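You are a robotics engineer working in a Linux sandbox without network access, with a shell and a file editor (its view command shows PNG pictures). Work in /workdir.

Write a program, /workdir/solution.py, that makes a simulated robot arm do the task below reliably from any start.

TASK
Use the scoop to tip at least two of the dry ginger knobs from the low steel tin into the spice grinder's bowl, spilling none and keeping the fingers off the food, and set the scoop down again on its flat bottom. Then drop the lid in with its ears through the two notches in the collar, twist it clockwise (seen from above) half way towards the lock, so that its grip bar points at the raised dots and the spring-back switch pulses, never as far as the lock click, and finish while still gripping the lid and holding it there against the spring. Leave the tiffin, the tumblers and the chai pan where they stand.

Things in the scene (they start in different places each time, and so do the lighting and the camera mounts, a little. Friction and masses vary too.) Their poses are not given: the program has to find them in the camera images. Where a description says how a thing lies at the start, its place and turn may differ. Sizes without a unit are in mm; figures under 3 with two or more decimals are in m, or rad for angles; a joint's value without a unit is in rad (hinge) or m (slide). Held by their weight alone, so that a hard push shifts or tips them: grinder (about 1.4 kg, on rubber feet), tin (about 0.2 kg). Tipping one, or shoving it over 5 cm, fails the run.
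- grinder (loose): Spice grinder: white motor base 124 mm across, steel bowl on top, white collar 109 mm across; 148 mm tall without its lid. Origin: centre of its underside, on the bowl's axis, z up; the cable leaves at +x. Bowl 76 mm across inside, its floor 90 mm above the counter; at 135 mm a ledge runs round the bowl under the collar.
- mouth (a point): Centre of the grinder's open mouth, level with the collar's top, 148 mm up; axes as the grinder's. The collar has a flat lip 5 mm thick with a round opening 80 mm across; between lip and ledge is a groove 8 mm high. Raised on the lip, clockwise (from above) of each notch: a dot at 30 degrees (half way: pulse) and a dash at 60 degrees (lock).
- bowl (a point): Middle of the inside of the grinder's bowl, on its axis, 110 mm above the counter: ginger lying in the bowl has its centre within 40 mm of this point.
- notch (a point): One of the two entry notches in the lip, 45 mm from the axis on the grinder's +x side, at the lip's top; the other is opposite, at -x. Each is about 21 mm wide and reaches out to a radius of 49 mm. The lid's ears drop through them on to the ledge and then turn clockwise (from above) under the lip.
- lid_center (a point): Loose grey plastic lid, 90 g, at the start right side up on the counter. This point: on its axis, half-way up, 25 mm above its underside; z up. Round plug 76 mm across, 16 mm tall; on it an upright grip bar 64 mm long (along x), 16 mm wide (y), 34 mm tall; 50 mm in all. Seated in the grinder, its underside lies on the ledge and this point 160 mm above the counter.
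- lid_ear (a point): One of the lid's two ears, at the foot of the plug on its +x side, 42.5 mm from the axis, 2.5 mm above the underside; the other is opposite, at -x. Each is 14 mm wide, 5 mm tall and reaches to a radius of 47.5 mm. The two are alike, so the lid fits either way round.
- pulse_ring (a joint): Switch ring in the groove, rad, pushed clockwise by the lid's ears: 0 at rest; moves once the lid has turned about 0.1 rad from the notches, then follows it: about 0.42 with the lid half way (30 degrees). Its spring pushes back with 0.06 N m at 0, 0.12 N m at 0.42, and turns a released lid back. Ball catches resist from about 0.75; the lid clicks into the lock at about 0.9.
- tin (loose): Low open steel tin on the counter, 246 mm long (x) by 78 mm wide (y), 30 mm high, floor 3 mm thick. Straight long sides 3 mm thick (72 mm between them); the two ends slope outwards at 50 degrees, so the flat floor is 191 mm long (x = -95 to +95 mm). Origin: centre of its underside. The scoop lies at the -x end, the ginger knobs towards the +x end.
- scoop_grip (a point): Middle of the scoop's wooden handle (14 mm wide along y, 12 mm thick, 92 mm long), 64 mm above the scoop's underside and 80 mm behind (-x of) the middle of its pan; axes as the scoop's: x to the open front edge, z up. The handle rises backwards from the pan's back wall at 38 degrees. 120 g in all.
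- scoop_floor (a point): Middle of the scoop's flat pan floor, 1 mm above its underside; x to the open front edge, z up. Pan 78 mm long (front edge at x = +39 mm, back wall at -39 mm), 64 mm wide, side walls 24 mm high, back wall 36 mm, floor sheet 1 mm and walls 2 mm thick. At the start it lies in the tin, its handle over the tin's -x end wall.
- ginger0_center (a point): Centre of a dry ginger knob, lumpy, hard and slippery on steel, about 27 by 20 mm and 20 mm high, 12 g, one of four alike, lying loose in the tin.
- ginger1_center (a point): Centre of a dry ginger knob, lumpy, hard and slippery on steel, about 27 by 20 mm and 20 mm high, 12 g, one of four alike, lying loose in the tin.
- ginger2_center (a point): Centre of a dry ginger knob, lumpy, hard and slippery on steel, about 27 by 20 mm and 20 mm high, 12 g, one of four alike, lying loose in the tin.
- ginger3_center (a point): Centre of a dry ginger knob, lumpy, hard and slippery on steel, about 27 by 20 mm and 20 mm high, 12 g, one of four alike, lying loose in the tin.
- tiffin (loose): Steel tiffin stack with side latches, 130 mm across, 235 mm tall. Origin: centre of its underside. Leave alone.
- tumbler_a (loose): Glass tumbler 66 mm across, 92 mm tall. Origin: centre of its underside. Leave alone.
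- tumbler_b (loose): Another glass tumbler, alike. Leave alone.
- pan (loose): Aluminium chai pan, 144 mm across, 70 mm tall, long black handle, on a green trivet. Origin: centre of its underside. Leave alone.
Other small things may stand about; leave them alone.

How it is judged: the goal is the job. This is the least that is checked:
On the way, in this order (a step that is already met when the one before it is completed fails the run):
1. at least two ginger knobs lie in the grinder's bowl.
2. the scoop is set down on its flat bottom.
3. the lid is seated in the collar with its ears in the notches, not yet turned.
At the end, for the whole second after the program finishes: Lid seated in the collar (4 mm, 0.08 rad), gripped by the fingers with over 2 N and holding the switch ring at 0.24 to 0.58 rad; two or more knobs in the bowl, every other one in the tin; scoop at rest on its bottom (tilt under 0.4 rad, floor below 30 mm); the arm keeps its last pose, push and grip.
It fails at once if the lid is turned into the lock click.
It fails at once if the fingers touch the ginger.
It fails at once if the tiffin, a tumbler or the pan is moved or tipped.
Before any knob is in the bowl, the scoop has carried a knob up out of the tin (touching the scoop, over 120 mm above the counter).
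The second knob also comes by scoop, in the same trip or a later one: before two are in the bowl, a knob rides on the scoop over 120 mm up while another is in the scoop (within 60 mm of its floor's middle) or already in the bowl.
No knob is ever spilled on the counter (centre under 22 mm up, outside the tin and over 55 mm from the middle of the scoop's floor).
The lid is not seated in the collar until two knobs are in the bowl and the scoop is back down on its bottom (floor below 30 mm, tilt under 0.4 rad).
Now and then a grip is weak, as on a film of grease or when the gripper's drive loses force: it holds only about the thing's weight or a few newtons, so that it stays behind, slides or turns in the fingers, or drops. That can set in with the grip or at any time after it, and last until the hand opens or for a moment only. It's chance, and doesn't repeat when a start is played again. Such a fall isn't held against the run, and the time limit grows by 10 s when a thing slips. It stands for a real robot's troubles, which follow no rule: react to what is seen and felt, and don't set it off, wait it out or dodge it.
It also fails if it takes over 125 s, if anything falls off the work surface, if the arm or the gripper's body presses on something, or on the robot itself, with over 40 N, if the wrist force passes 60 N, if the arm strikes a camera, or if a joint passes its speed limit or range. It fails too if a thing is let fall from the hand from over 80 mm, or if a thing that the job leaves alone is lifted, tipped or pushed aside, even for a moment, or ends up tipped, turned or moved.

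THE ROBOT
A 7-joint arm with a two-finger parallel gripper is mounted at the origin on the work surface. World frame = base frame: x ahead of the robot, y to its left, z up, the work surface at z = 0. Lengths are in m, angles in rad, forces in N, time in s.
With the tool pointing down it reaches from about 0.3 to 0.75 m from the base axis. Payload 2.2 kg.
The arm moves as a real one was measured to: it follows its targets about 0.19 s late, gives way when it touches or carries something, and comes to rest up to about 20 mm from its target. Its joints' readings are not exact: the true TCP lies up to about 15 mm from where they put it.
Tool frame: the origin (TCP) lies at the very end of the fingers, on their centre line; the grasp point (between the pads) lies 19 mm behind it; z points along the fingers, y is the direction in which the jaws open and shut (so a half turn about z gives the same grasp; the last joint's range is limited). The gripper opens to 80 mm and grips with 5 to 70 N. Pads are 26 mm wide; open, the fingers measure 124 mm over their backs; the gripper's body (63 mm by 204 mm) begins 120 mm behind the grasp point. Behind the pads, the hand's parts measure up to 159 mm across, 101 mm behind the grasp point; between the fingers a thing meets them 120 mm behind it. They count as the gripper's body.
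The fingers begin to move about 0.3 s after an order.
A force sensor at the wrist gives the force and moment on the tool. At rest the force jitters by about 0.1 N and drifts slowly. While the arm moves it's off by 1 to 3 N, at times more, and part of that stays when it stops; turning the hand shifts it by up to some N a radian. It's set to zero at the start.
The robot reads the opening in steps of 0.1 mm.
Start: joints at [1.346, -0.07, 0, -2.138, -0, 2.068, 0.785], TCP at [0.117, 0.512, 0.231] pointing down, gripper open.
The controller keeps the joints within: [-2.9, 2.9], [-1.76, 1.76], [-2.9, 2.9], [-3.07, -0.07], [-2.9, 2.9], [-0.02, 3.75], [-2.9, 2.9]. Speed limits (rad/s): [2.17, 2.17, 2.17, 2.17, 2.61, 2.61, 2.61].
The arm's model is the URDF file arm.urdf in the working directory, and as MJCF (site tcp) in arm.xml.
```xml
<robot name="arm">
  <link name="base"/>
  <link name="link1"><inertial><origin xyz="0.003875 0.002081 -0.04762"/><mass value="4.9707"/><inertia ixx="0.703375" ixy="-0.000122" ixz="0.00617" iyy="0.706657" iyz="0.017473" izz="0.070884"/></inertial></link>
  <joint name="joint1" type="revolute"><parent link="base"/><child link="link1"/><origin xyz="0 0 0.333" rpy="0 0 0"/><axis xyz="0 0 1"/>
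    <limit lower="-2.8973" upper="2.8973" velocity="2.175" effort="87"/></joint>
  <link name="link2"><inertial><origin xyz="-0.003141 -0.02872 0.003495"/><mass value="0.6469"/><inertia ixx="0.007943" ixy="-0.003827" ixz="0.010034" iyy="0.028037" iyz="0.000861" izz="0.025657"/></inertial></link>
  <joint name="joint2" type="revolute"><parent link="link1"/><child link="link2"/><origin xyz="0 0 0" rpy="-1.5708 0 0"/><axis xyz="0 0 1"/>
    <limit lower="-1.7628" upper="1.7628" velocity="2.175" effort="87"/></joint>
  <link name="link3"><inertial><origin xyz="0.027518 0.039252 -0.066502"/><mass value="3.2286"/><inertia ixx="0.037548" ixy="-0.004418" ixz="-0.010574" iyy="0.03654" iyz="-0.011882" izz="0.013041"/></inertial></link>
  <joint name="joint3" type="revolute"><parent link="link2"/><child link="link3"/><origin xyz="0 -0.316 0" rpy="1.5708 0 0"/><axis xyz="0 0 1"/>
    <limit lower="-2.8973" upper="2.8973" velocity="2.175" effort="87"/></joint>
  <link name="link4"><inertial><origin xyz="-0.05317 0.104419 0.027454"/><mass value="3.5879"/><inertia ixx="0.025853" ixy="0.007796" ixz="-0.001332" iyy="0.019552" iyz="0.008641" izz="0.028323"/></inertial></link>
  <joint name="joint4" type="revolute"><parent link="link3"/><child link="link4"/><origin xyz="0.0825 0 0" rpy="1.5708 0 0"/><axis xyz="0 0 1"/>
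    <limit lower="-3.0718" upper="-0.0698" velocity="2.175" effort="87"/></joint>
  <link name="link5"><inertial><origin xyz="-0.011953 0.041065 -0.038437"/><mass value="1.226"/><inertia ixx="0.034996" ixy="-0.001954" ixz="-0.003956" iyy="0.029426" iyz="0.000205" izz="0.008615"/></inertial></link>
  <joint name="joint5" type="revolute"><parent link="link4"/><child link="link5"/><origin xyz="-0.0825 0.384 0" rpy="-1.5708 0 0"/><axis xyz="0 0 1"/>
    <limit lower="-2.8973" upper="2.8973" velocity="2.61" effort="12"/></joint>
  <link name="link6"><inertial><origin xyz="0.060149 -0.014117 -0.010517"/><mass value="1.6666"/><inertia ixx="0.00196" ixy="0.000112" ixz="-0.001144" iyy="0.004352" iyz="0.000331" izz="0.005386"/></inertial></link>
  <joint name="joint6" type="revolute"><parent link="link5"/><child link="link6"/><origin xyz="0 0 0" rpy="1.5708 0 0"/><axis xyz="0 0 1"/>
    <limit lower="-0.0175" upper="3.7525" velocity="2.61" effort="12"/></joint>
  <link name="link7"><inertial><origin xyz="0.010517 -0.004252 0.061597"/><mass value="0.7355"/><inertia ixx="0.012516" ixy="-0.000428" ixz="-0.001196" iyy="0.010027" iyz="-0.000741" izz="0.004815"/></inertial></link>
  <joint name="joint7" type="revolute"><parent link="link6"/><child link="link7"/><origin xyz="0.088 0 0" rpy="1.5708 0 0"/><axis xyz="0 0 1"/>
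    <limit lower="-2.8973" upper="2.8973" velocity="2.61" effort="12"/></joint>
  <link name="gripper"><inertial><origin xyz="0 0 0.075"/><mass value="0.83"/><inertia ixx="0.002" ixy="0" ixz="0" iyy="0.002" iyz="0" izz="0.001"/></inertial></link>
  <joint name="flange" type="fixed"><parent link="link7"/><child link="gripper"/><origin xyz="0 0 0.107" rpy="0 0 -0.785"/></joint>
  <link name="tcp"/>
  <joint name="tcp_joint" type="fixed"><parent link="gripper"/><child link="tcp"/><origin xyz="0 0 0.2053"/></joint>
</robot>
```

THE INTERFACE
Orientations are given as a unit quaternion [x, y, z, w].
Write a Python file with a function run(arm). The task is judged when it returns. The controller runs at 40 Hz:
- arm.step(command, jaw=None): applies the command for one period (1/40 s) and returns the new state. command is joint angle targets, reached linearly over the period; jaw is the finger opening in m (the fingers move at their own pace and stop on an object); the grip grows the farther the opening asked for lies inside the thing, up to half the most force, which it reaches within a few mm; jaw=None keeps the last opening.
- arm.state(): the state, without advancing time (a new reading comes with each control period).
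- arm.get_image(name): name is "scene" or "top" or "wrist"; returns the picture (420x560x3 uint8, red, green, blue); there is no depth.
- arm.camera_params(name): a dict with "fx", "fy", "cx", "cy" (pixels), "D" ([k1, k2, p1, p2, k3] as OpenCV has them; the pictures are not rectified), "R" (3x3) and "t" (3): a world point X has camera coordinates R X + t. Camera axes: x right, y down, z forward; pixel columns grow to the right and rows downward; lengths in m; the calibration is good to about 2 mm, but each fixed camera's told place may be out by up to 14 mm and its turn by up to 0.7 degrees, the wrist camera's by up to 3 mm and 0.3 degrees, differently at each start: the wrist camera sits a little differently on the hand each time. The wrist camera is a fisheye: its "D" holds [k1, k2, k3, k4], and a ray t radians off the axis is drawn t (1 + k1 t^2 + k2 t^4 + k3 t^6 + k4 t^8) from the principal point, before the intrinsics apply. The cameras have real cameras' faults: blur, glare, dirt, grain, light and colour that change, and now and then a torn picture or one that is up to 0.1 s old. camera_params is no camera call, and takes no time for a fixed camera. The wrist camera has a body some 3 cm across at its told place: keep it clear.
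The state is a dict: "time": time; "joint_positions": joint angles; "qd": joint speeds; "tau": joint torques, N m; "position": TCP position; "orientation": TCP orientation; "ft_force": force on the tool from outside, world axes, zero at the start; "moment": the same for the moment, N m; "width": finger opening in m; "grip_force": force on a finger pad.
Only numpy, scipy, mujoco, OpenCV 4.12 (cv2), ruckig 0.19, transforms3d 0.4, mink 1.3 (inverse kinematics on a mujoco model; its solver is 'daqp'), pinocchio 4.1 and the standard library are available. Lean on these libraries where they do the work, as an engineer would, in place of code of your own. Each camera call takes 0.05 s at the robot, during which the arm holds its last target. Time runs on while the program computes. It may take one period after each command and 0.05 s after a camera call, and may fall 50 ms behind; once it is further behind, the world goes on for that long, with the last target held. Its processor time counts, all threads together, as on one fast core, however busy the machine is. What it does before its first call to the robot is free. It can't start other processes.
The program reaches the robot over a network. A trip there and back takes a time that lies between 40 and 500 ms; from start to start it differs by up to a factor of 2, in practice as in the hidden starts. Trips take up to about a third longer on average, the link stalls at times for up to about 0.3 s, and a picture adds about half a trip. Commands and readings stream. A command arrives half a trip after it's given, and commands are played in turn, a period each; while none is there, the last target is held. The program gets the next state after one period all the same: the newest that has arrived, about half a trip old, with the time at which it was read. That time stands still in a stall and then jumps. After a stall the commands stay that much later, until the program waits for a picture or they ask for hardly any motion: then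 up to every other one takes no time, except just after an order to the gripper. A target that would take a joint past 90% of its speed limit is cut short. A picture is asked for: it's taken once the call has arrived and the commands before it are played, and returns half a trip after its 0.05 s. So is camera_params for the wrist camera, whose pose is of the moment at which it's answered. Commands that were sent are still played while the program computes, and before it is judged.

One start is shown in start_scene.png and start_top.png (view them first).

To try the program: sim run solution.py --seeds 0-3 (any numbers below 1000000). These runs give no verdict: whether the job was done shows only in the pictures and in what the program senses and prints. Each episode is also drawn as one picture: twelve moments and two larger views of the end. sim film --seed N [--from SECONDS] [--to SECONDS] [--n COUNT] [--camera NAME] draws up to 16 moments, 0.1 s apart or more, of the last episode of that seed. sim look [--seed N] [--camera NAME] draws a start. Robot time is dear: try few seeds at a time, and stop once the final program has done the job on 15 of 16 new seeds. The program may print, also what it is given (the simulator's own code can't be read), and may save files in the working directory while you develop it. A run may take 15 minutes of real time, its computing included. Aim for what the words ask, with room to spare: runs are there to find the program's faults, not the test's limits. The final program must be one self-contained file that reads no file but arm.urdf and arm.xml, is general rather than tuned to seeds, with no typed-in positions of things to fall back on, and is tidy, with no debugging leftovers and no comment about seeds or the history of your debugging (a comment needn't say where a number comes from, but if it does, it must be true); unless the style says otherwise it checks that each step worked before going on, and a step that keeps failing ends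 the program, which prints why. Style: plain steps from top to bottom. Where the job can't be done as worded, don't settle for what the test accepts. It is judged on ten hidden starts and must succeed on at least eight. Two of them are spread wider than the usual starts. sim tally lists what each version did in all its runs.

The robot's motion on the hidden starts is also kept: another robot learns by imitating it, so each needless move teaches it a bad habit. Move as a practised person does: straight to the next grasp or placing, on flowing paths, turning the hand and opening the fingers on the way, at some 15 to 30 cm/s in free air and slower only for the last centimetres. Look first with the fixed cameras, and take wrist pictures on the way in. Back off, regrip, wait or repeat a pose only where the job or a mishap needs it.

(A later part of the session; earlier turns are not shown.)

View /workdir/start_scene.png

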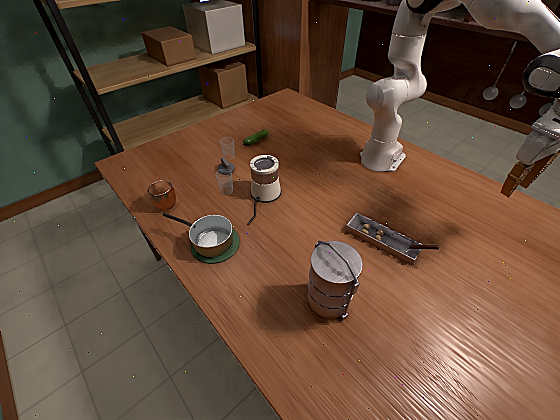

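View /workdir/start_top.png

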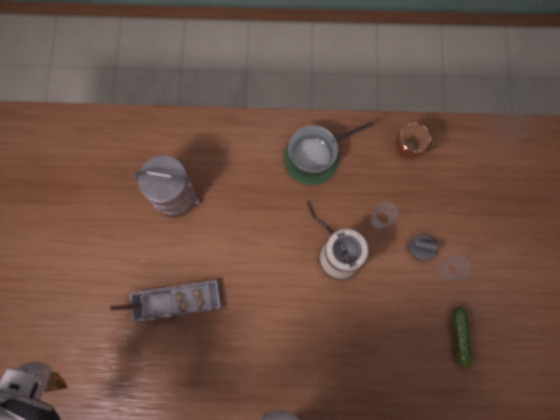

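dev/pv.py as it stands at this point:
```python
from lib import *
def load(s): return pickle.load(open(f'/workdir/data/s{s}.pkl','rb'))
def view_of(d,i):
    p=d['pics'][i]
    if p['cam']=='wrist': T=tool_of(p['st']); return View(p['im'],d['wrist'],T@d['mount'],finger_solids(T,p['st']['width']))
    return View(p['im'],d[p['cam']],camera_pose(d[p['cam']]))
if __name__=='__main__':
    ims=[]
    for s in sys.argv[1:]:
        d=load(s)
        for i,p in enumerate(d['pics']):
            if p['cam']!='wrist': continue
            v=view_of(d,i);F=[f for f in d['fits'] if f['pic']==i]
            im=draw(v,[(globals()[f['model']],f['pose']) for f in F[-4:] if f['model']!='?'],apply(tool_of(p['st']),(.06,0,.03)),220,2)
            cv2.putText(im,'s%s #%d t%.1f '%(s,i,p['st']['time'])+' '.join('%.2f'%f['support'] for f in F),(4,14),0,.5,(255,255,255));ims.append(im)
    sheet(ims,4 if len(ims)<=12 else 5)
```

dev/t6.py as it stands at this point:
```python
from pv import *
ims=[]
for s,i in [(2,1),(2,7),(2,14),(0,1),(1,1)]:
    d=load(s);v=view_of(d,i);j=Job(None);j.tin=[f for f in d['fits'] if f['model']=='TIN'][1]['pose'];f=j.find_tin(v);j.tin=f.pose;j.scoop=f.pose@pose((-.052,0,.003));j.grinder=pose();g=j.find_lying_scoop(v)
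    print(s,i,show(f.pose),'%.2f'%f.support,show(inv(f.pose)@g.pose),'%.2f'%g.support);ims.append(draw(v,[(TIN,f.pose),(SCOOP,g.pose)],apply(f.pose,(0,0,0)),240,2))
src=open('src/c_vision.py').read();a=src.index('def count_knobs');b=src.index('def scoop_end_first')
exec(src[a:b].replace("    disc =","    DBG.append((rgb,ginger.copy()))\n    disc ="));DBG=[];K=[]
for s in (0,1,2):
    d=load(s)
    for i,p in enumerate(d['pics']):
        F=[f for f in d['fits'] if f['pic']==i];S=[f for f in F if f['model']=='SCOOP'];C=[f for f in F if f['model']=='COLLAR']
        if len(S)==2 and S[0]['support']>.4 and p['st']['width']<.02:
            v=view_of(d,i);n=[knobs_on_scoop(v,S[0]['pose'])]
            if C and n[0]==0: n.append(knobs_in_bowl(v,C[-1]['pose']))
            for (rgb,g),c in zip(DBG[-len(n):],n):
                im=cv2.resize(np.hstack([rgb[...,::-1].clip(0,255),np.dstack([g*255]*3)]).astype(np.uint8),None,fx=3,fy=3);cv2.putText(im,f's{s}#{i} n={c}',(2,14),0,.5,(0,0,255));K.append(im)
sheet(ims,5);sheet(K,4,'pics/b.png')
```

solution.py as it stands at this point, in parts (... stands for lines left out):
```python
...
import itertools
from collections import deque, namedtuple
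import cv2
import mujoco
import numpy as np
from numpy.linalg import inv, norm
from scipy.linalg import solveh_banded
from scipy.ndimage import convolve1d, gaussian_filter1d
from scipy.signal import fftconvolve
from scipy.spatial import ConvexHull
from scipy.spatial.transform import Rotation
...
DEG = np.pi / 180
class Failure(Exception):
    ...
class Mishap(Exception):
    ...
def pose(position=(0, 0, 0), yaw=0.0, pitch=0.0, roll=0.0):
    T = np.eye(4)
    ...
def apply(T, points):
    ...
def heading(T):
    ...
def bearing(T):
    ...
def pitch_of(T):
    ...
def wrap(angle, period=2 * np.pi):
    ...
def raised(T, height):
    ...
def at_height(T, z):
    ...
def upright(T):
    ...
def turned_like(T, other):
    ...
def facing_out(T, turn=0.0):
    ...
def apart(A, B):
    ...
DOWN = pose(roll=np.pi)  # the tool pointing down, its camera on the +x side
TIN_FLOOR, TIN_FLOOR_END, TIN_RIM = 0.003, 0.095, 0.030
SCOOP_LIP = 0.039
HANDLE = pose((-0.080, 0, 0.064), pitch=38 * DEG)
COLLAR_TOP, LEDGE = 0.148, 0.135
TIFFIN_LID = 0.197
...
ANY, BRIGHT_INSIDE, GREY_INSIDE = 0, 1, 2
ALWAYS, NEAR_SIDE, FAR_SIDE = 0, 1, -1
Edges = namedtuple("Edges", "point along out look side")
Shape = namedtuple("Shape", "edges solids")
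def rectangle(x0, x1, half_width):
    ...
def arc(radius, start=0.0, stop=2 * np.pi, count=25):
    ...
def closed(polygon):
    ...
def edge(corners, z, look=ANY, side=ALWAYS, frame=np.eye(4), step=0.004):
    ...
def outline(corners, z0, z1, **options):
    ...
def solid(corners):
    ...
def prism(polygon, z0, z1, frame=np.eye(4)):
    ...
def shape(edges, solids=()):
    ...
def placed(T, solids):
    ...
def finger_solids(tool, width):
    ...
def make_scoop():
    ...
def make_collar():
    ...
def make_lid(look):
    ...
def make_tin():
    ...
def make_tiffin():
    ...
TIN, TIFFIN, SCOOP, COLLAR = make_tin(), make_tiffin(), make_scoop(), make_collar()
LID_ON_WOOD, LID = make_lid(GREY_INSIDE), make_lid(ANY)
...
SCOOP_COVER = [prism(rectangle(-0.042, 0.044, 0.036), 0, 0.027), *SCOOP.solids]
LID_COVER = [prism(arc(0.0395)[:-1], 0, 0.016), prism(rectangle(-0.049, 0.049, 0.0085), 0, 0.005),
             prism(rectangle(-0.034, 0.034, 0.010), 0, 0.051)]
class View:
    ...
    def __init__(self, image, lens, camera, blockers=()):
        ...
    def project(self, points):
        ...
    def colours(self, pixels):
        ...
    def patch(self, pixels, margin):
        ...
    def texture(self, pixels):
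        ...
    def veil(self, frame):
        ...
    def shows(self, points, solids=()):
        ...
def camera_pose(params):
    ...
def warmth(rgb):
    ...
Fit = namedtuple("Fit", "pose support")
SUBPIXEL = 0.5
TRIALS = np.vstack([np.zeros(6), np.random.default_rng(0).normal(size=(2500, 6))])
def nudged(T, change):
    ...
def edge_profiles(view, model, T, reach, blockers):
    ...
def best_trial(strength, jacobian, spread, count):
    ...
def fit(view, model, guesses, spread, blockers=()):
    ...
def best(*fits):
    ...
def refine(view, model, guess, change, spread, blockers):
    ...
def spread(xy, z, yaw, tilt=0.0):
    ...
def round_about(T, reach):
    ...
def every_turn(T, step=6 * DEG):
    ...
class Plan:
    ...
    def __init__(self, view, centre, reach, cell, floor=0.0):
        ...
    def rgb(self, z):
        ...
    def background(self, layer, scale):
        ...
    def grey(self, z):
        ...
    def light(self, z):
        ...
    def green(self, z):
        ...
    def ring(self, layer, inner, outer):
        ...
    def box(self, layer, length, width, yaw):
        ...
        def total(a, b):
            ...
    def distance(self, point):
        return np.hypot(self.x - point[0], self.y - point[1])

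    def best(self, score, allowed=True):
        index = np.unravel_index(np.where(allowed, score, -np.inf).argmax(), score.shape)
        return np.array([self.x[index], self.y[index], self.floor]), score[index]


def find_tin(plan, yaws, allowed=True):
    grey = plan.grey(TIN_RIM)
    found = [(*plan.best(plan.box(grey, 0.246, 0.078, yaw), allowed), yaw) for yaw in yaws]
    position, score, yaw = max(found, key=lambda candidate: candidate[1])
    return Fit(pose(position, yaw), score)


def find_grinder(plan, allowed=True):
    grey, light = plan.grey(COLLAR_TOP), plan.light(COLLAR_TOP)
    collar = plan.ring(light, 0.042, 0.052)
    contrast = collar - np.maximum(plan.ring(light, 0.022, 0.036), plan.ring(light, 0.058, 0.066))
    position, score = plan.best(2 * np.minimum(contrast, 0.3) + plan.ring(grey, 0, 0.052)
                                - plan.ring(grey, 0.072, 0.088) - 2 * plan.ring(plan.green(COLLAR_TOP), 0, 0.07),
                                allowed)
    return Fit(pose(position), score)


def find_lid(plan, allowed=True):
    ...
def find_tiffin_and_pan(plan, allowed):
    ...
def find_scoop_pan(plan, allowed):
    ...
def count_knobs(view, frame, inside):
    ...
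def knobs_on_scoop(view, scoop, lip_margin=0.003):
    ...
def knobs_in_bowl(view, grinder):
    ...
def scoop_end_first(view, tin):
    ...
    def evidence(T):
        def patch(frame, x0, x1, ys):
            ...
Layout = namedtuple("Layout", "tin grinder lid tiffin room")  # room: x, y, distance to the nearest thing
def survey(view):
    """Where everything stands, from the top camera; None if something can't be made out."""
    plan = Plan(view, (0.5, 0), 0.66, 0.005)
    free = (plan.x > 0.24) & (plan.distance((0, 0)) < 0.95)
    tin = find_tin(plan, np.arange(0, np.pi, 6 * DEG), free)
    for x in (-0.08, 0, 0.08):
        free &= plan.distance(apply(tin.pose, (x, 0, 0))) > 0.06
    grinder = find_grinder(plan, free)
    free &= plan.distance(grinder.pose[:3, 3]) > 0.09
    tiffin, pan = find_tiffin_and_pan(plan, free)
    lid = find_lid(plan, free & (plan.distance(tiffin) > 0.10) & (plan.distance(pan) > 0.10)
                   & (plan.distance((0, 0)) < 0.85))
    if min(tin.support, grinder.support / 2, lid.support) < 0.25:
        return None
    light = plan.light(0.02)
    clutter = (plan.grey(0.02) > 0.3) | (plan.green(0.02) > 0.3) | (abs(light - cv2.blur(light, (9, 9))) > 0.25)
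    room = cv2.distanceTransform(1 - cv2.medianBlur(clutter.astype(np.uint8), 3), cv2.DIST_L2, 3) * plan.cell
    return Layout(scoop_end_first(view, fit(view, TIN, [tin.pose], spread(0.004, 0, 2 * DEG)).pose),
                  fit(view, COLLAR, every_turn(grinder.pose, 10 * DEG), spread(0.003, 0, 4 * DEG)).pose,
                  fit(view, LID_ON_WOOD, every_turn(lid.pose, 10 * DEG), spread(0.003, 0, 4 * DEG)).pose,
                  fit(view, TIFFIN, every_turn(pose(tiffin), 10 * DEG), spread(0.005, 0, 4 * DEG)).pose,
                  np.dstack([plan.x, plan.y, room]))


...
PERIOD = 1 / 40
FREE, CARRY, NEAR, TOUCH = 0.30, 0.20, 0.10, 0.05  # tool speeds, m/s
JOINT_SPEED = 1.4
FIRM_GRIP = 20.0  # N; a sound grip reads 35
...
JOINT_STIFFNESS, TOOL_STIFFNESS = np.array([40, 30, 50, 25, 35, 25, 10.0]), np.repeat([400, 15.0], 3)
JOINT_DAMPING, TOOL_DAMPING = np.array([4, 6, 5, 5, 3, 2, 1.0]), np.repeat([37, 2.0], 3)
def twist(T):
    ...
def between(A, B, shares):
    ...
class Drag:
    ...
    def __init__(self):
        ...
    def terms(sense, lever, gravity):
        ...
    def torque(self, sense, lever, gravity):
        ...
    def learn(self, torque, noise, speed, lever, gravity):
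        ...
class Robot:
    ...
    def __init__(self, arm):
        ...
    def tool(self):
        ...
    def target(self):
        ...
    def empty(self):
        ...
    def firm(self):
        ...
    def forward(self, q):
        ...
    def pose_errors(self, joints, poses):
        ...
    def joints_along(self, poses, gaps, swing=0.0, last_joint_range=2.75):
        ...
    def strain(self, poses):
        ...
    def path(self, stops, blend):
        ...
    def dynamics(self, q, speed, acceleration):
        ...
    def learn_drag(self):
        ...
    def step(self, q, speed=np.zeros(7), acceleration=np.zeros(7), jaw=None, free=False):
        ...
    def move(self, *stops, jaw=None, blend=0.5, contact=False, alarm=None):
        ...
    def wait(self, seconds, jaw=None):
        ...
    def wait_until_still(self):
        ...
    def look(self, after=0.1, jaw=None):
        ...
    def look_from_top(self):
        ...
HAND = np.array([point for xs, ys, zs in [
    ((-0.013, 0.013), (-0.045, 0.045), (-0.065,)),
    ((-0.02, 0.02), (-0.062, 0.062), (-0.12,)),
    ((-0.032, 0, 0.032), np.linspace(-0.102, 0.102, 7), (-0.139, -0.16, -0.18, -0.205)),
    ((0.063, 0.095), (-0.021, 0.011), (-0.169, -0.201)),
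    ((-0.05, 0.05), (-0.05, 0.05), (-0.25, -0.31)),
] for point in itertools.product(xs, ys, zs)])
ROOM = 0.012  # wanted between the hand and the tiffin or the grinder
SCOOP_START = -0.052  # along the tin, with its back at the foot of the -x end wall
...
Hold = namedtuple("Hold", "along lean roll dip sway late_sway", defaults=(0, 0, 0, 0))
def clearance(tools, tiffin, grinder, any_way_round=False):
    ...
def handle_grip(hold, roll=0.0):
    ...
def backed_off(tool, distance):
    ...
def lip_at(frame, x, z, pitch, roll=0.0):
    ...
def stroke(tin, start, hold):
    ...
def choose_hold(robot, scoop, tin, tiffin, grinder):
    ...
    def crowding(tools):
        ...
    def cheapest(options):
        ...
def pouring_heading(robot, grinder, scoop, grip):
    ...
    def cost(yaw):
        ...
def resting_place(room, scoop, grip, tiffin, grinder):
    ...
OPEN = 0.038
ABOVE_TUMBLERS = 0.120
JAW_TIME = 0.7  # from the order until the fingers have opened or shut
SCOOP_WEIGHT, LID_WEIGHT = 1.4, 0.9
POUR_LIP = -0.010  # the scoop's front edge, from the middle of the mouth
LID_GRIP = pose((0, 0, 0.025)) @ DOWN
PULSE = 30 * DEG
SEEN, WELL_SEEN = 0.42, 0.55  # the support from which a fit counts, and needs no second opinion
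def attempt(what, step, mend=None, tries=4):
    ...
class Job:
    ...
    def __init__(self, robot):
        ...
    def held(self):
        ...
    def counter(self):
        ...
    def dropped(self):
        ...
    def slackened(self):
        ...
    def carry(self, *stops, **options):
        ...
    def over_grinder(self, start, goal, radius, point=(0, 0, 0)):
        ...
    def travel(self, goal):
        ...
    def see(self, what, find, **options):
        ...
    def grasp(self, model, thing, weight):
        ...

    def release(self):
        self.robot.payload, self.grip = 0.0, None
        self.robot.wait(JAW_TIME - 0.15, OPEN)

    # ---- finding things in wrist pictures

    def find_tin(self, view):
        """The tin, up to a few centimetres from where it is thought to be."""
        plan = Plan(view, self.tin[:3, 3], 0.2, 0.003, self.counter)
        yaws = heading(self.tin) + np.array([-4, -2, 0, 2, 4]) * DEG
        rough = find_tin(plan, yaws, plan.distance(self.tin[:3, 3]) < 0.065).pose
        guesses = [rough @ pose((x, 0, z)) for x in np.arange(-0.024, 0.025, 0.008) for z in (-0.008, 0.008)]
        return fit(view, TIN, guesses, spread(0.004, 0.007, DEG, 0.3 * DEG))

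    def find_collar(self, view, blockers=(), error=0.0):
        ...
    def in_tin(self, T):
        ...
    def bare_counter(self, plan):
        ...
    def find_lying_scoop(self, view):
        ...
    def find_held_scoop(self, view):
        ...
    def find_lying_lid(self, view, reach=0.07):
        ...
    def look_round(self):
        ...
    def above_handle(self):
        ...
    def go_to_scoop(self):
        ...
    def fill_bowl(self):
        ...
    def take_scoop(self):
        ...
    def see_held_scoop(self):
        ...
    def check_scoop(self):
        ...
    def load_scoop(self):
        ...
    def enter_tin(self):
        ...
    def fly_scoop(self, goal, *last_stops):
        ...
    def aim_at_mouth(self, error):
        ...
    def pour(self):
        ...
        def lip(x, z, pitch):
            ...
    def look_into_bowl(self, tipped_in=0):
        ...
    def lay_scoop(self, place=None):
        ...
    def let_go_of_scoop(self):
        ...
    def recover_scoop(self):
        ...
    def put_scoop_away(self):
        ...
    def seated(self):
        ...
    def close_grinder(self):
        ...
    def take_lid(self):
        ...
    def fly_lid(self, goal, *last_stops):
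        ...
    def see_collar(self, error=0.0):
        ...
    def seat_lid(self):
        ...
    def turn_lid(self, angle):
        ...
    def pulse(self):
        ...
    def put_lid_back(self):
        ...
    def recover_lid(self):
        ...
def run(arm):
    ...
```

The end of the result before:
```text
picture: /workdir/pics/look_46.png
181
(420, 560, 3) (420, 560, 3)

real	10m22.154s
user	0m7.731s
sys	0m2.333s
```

```bash
cd /workdir && cat > dev/t14.py <<'E'
from pv import *
from multiprocessing import Pool
P=pickle.load(open(sorted(glob.glob('data/p0*'))[0],'rb'))['top_p']
def one(s):
    im=cv2.imread(f'data/look/top_{s}.png');v=View(im[...,::-1].copy(),P,camera_pose(P));L=survey(v)
    if L is None: return s,None
    plan=Plan(v,(.5,0),.66,.005);free=(plan.x>.24)&(plan.distance((0,0))<.95)
    Y=np.arange(0,np.pi,6*DEG);a=find_tin(plan,Y,free);b=find_tin(plan,Y,free&(plan.distance(a.pose[:3,3])>.14))
    sup=[fit(v,m,[T],spread(.001,0,DEG)).support for m,T in((TIN,L.tin),(COLLAR,L.grinder),(LID_ON_WOOD,L.lid),(TIFFIN,L.tiffin))]
    return s,[a.support,b.support,*sup],[T[:2,3] for T in L[:4]],heading(L.tin),heading(L.grinder),b.pose[:2,3]
S=sorted(int(f.split('_')[-1][:-4]) for f in glob.glob('data/look/top_*.png'))
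with Pool(4) as p: R=p.map(one,S)
print('none:',[r[0] for r in R if r[1] is None]);R=[r for r in R if r[1] is not None]
A=np.array([r[1] for r in R]);X=np.array([r[2] for r in R]);H=np.array([r[3:5] for r in R])/DEG;ss=np.array([r[0] for r in R])
np.set_printoptions(precision=2)
for k,n in enumerate(('tin','grinder','lid','tiffin')): print(n,'xy min',X[:,k].min(0),'max',X[:,k].max(0),'p2',np.percentile(X[:,k],2,axis=0),'p98',np.percentile(X[:,k],98,axis=0),'lowest support',[(int(ss[i]),round(A[i,2+k],2)) for i in np.argsort(A[:,2+k])[:6]])
print('tin heading',np.sort(H[:,0])[[0,1,2,-3,-2,-1]],'notch',np.sort(wrap(H[:,1],180))[[0,1,2,-3,-2,-1]])
print('tin margin',[(int(ss[i]),A[i,:2],R[i][5]) for i in np.argsort(A[:,0]-A[:,1])[:8]])
pickle.dump(R,open('data/survey_%s.pkl'%sys.argv[1],'wb'))
E
python dev/t14.py before
```

```text
none: []
tin xy min [ 0.25 -0.51] max [0.85 0.36] p2 [0.41 0.08] p98 [0.64 0.34] lowest support [(411, np.float64(0.11)), (529, np.float64(0.19)), (553, np.float64(0.21)), (528, np.float64(0.24)), (562, np.float64(0.4)), (545, np.float64(0.41))]
grinder xy min [ 0.4  -0.25] max [0.82 0.35] p2 [ 0.42 -0.24] p98 [0.68 0.04] lowest support [(553, np.float64(0.21)), (528, np.float64(0.22)), (9, np.float64(0.39)), (521, np.float64(0.41)), (534, np.float64(0.41)), (506, np.float64(0.42))]
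lid xy min [ 0.34 -0.46] max [0.65 0.11] p2 [ 0.36 -0.44] p98 [ 0.63 -0.19] lowest support [(528, np.float64(0.28)), (630, np.float64(0.42)), (411, np.float64(0.51)), (587, np.float64(0.55)), (558, np.float64(0.55)), (638, np.float64(0.55))]
tiffin xy min [ 0.54 -0.19] max [0.81 0.4 ] p2 [0.65 0.21] p98 [0.79 0.39] lowest support [(553, np.float64(0.28)), (528, np.float64(0.39)), (529, np.float64(0.4)), (554, np.float64(0.4)), (560, np.float64(0.42)), (632, np.float64(0.43))]
tin heading [-137.77 -113.83 -113.34  -67.92   29.68  179.02] notch [-82.51 -35.12 -32.46  29.66  30.4   71.48]
tin margin [(529, array([0.43, 0.4 ]), array([0.66, 0.17])), (411, array([0.49, 0.46]), array([0.57, 0.13])), (616, array([0.38, 0.35]), array([0.79, 0.35])), (553, array([0.38, 0.34]), array([0.56, 0.19])), (554, array([0.4 , 0.35]), array([0.78, 0.35])), (609, array([0.49, 0.41]), array([0.78, 0.3 ])), (528, array([0.46, 0.38]), array([0.58, 0.2 ])), (571, array([0.47, 0.36]), array([0.79, 0.32]))]
```

```bash
cd /workdir && cat > dev/t15.py <<'E'
from pv import *
P=pickle.load(open(sorted(glob.glob('data/p0*'))[0],'rb'))['top_p'];ims=[]
for s in sys.argv[1:]:
    im=cv2.imread(f'data/look/top_{s}.png');v=View(im[...,::-1].copy(),P,camera_pose(P));L=survey(v)
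    o=draw(v,[(TIN,L.tin),(COLLAR,L.grinder),(LID,L.lid),(TIFFIN,L.tiffin)] if L else [],(.52,-.05,0),380,1.5)[40:480]
    if L:
        u=v.project(np.array((.52,-.05,0)));h=(v.project(apply(L.tin,(-.15,0,.07)))-(u-190).astype(int))*1.5-(0,40);cv2.circle(o,tuple(h.astype(int)),7,(0,255,255),1)
    cv2.putText(o,s,(3,18),0,.6,(255,255,255),2);ims.append(o)
sheet(ims,4)
E
python dev/t15.py 411 529 553 528 562 545 616 554 630 521 534 609
```

View /workdir/pics/a.png

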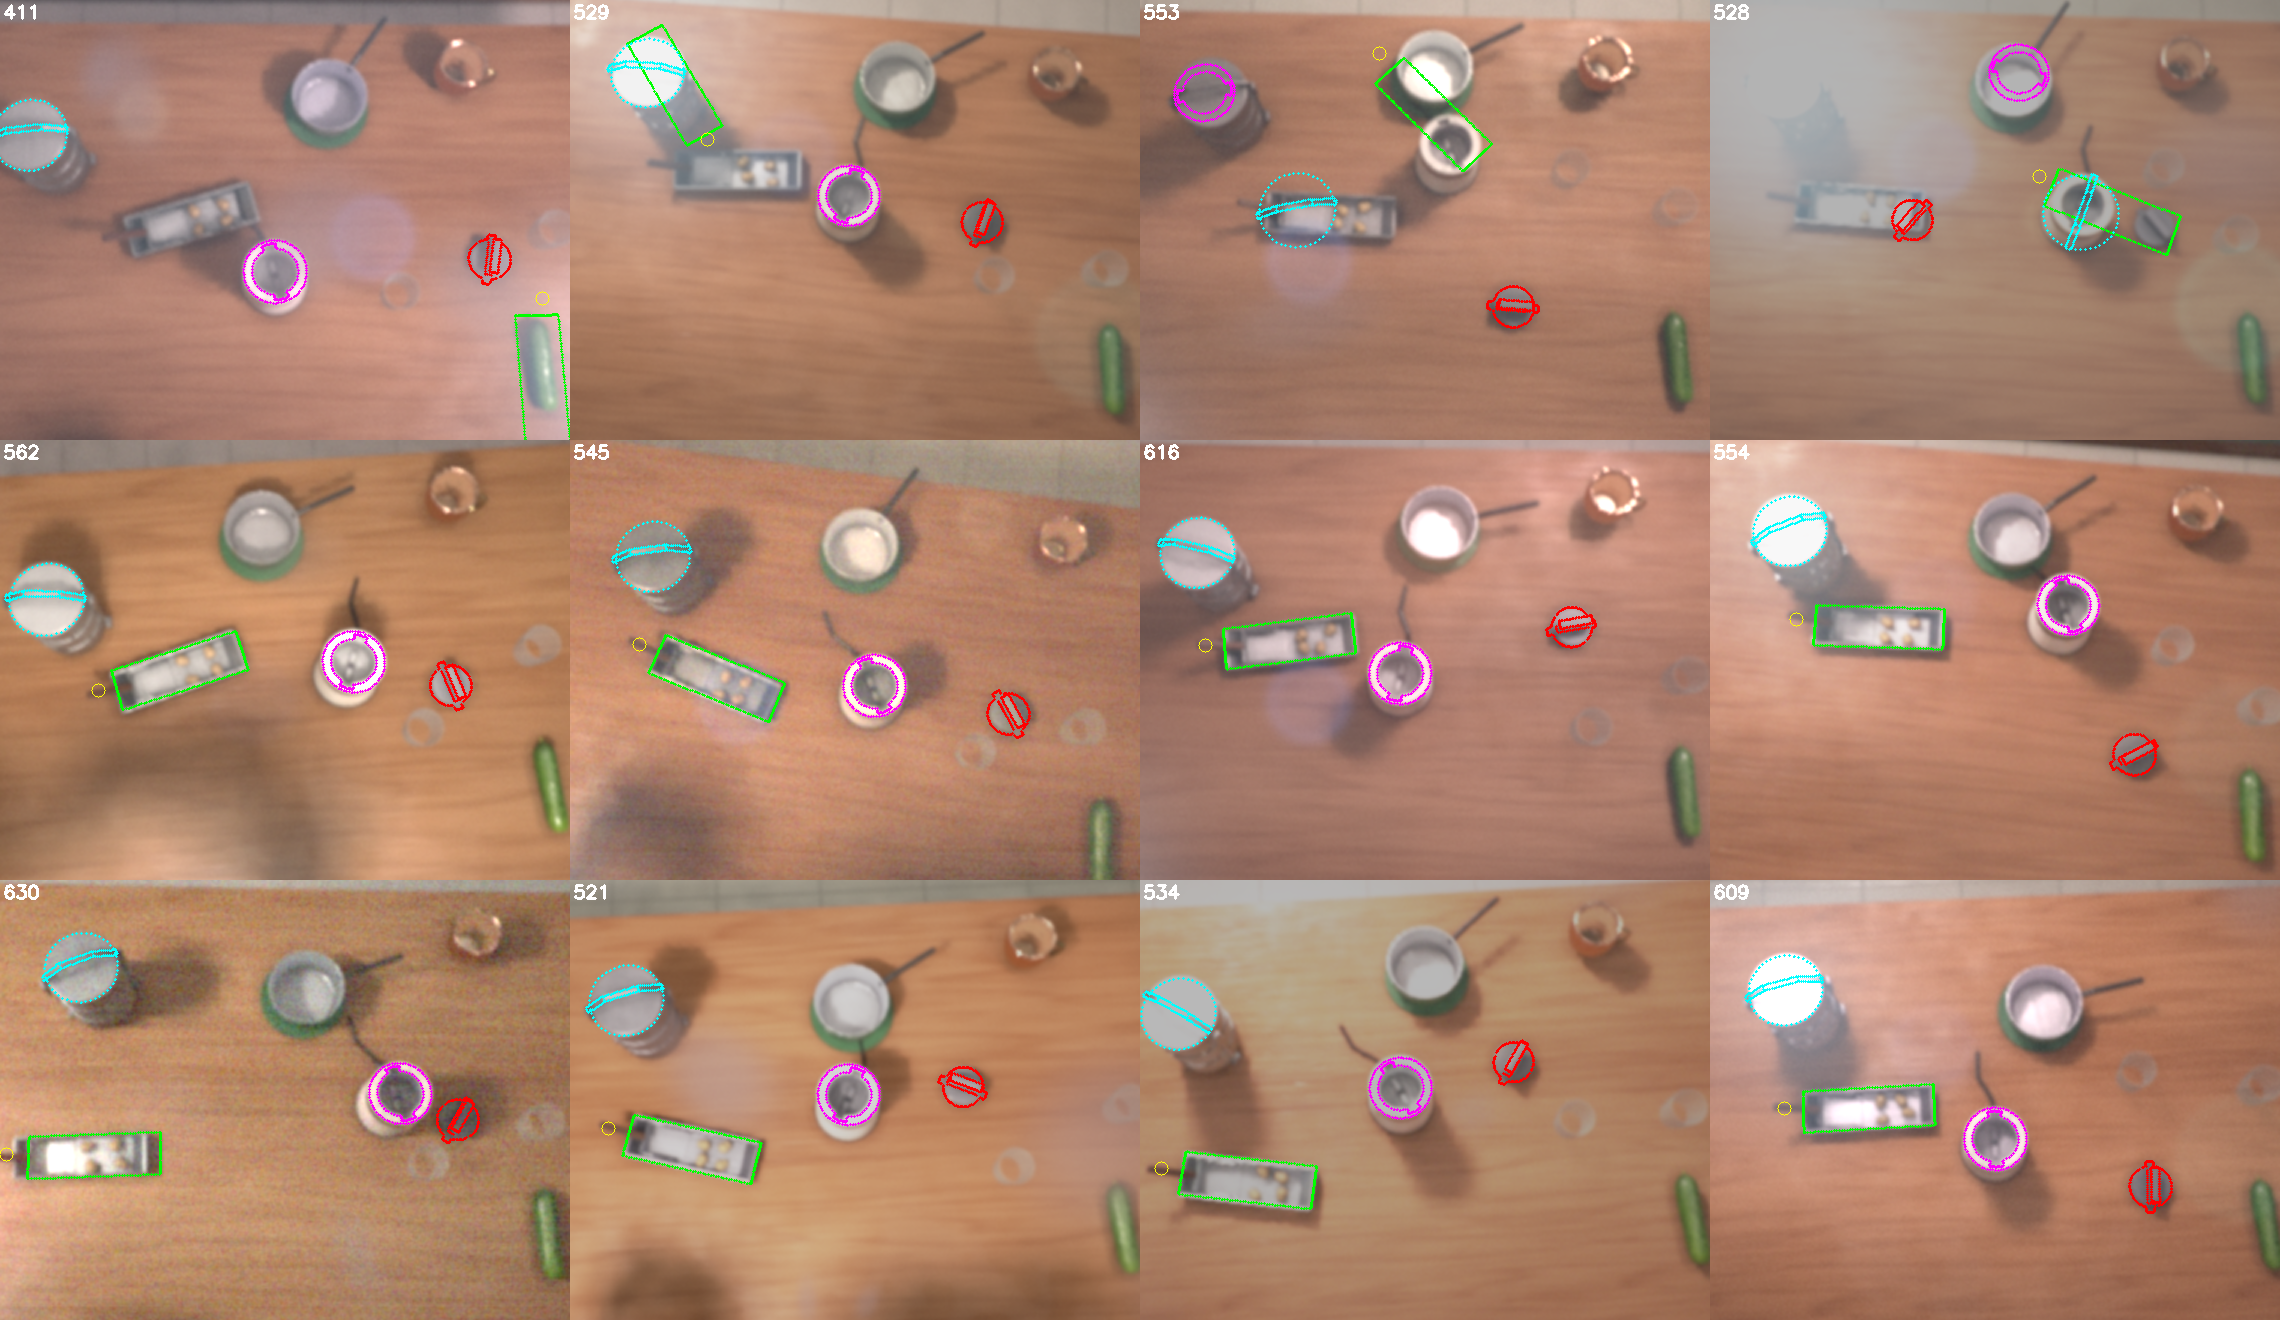

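```bash
cd /workdir && python - <<'E'
def sub(f,a,b):
    s=open(f).read(); assert s.count(a)==1,(f,a); open(f,'w').write(s.replace(a,b))
def cut(f,a,b,new):
    s=open(f).read(); i=s.index(a); j=s.index(b,i); open(f,'w').write(s[:i]+new+s[j:])
f='src/c_vision.py'
cut(f,'def find_tin(','def find_grinder','''def tin_candidates(plan, yaws, allowed):
    """The grey oblongs of the tin's size, the likeliest first."""
    grey = plan.grey(TIN_RIM)
    scores = [plan.box(grey, 0.246, 0.078, yaw) for yaw in yaws]
    while allowed.any():
        found = [(*plan.best(score, allowed), yaw) for score, yaw in zip(scores, yaws)]
        position, _, yaw = max(found, key=lambda candidate: candidate[1])
        yield pose(position, yaw)
        allowed = allowed & (plan.distance(position) > 0.09)


''')
sub(f,'''    tin = find_tin(plan, np.arange(0, np.pi, 6 * DEG), free)
''','''    tin = Fit(None, 0.0)
    for rough in itertools.islice(tin_candidates(plan, np.arange(0, np.pi, 6 * DEG), free), 5):
        guesses = [rough @ pose((x, 0, 0)) for x in (-0.016, -0.008, 0, 0.008, 0.016)]
        tin = best(tin, fit(view, TIN, guesses, spread(0.004, 0, 2 * DEG)))
        if tin.support > 0.45:
            break
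    if tin.support < 0.3:
        return None
''')
sub(f,"min(tin.support, grinder.support / 2, lid.support)","min(grinder.support / 2, lid.support)")
sub(f,"scoop_end_first(view, fit(view, TIN, [tin.pose], spread(0.004, 0, 2 * DEG)).pose),","scoop_end_first(view, tin.pose),")
f='src/f_job.py'
sub(f,"rough = find_tin(plan, yaws, plan.distance(self.tin[:3, 3]) < 0.065).pose","rough = next(tin_candidates(plan, yaws, plan.distance(self.tin[:3, 3]) < 0.065))")
sub('dev/t14.py',"a=find_tin(plan,Y,free);b=find_tin(plan,Y,free&(plan.distance(a.pose[:3,3])>.14))","a=b=Fit(L.tin,0)")
E
cat src/*.py > solution.py; python dev/t14.py after | head -6 | sed 's/np.float64//g'; python - <<'E'
import pickle,numpy as np
A,B=({r[0]:r for r in pickle.load(open(f'/workdir/data/survey_{n}.pkl','rb'))} for n in('before','after'))
print([(s,(np.linalg.norm(np.array(A[s][2])-B[s][2],axis=1)*1e3).round().tolist()) for s in B if np.abs(np.array(A[s][2])-B[s][2]).max()>.005 or abs(A[s][3]-B[s][3])>.06])
E
python dev/t15.py 411 529 553 528 630 562 545 554
```

View /workdir/pics/a.png

```text
none: [553]
tin xy min [0.37 0.08] max [0.66 0.36] p2 [0.41 0.1 ] p98 [0.64 0.34] lowest support [(528, (0.37)), (517, (0.43)), (529, (0.44)), (526, (0.46)), (514, (0.46)), (22, (0.47))]
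grinder xy min [ 0.4  -0.25] max [0.69 0.05] p2 [ 0.42 -0.24] p98 [0.67 0.03] lowest support [(9, (0.39)), (521, (0.41)), (534, (0.41)), (506, (0.42)), (619, (0.45)), (11, (0.47))]
lid xy min [ 0.34 -0.46] max [ 0.65 -0.17] p2 [ 0.36 -0.44] p98 [ 0.63 -0.19] lowest support [(630, (0.42)), (411, (0.51)), (587, (0.55)), (558, (0.55)), (638, (0.55)), (519, (0.58))]
tiffin xy min [ 0.64 -0.14] max [0.81 0.4 ] p2 [0.65 0.25] p98 [0.79 0.39] lowest support [(528, (0.09)), (554, (0.4)), (560, (0.42)), (632, (0.43)), (534, (0.44)), (529, (0.45))]
tin heading [-115.17 -113.16 -111.96  -71.93  -71.49  -67.65] notch [-35.12 -32.46 -32.43  29.2   29.66  30.4 ]
[(33, [7.0, 0.0, 0.0, 0.0]), (411, [713.0, 0.0, 0.0, 0.0]), (528, [482.0, 271.0, 466.0, 451.0]), (529, [225.0, 0.0, 0.0, 2.0]), (555, [6.0, 0.0, 0.0, 0.0]), (570, [7.0, 0.0, 0.0, 0.0]), (584, [6.0, 0.0, 0.0, 0.0]), (616, [5.0, 0.0, 0.0, 0.0])]
```

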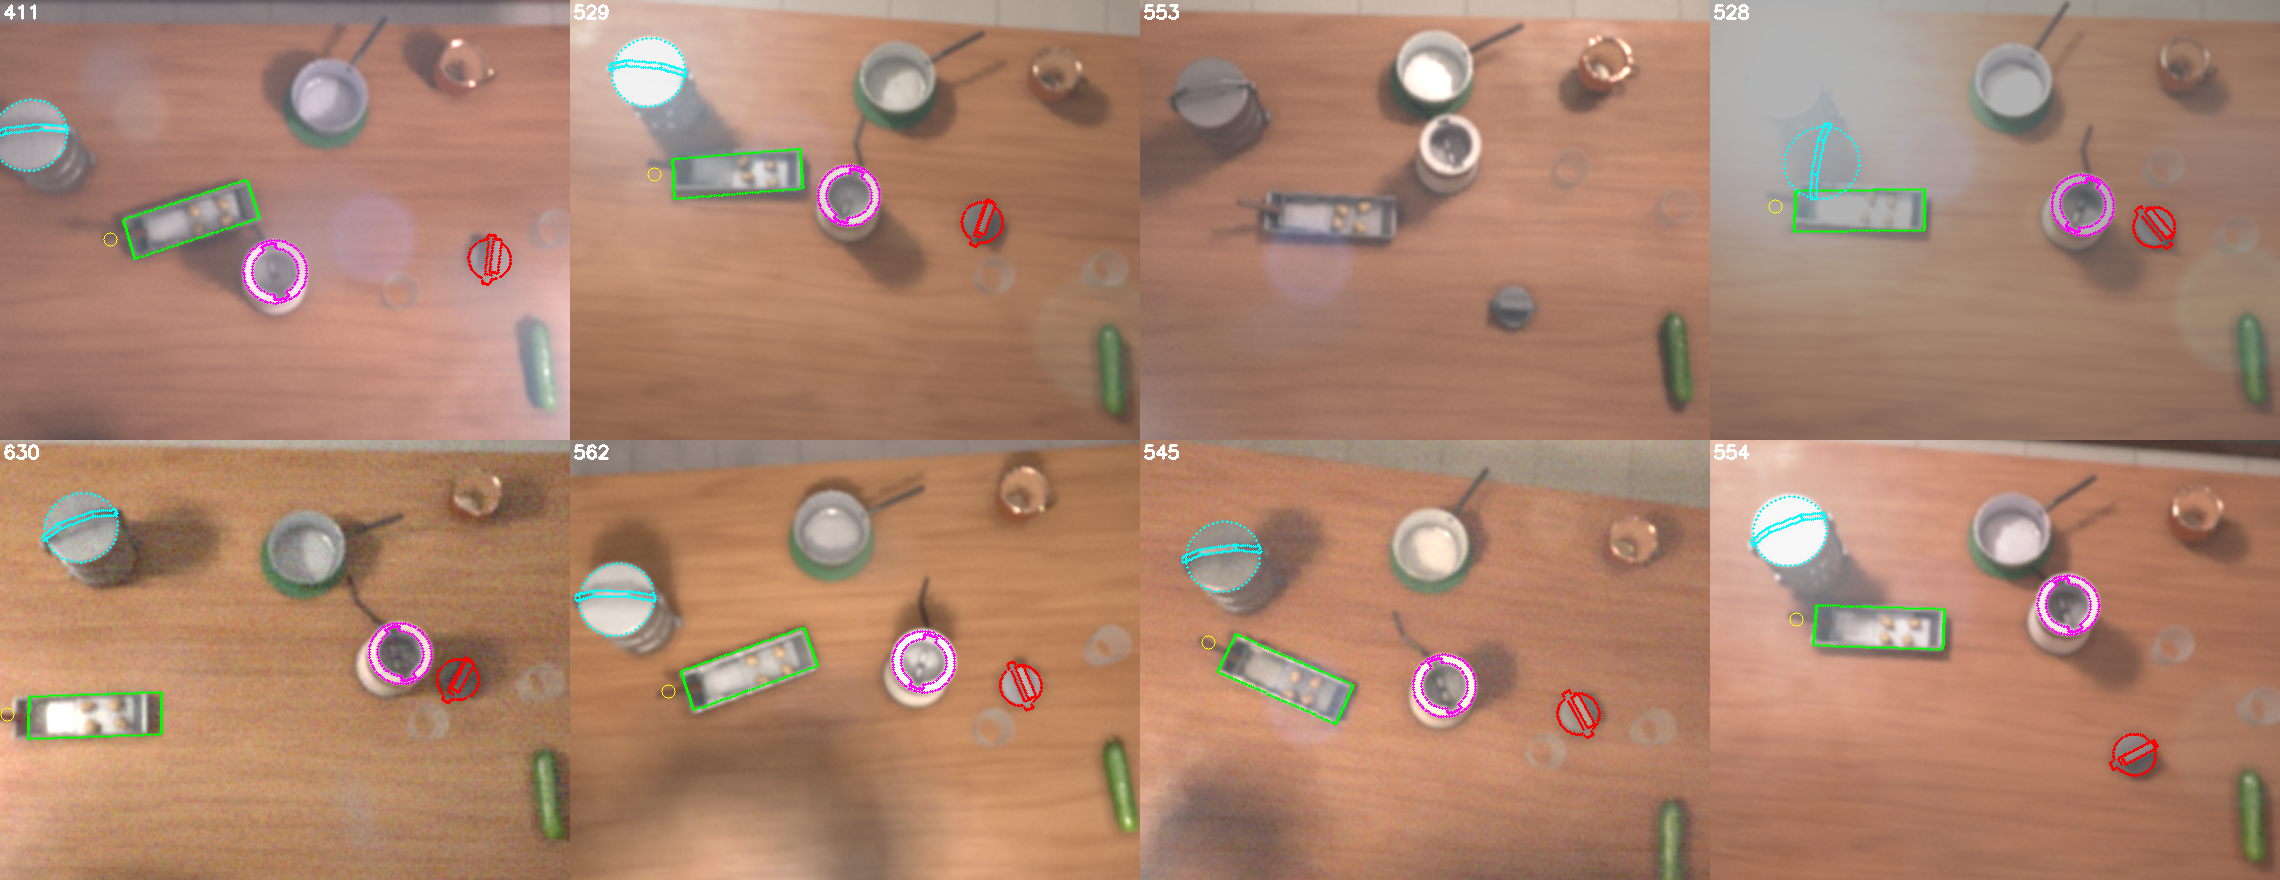

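```bash
cd /workdir && python - <<'E'
import sys;sys.path.insert(0,'/workdir/dev')
from pv import *
np.set_printoptions(precision=3)
R=pickle.load(open('data/survey_after.pkl','rb'));odd=[r[0] for r in R if r[2][3][1]<.2];print('odd tiffin',[(r[0],r[2][3],r[1][5]) for r in R if r[0] in odd])
P=pickle.load(open(sorted(glob.glob('data/p0*'))[0],'rb'))['top_p'];ims=[]
for s in [553]+odd:
    im=cv2.imread(f'data/look/top_{s}.png');v=View(im[...,::-1].copy(),P,camera_pose(P));plan=Plan(v,(.5,0),.66,.005);free=(plan.x>.24)&(plan.distance((0,0))<.95);T=[]
    for r in itertools.islice(tin_candidates(plan,np.arange(0,np.pi,6*DEG),free),5):
        f=fit(v,TIN,[r@pose((x,0,0)) for x in(-.016,-.008,0,.008,.016)],spread(.004,0,2*DEG));print(s,r[:2,3],'%.0f'%(heading(r)/DEG),'%.2f'%f.support);T.append((TIN,f.pose))
    ims+=[draw(v,T[:4],(.52,-.05,0),380,1.5),cv2.resize(cv2.cvtColor((plan.grey(TIN_RIM)[::-1,::-1]*255).astype(np.uint8),cv2.COLOR_GRAY2BGR),(570,570))]
sheet(ims,4)
E
```

View /workdir/pics/a.png

```text
odd tiffin [(560, array([ 0.738, -0.085]), 0.41940605640411377), (632, array([ 0.696, -0.138]), 0.43180975317955017)]
553 [ 0.78  -0.065] 42 0.26
553 [0.565 0.19 ] 60 0.22
553 [0.825 0.32 ] 42 0.19
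553 [ 0.305 -0.5  ] 0 0.20
553 [ 0.875 -0.04 ] 138 0.17
560 [0.475 0.225] 90 0.80
560 [ 0.48  -0.305] 156 0.21
560 [0.47  0.315] 90 0.37
560 [0.715 0.35 ] 48 0.23
560 [0.48  0.135] 96 0.23
632 [0.51 0.17] 72 0.72
632 [ 0.51 -0.19] 78 0.22
632 [ 0.725 -0.17 ] 90 0.30
632 [0.54  0.265] 72 0.33
632 [0.785 0.27 ] 36 0.20
```

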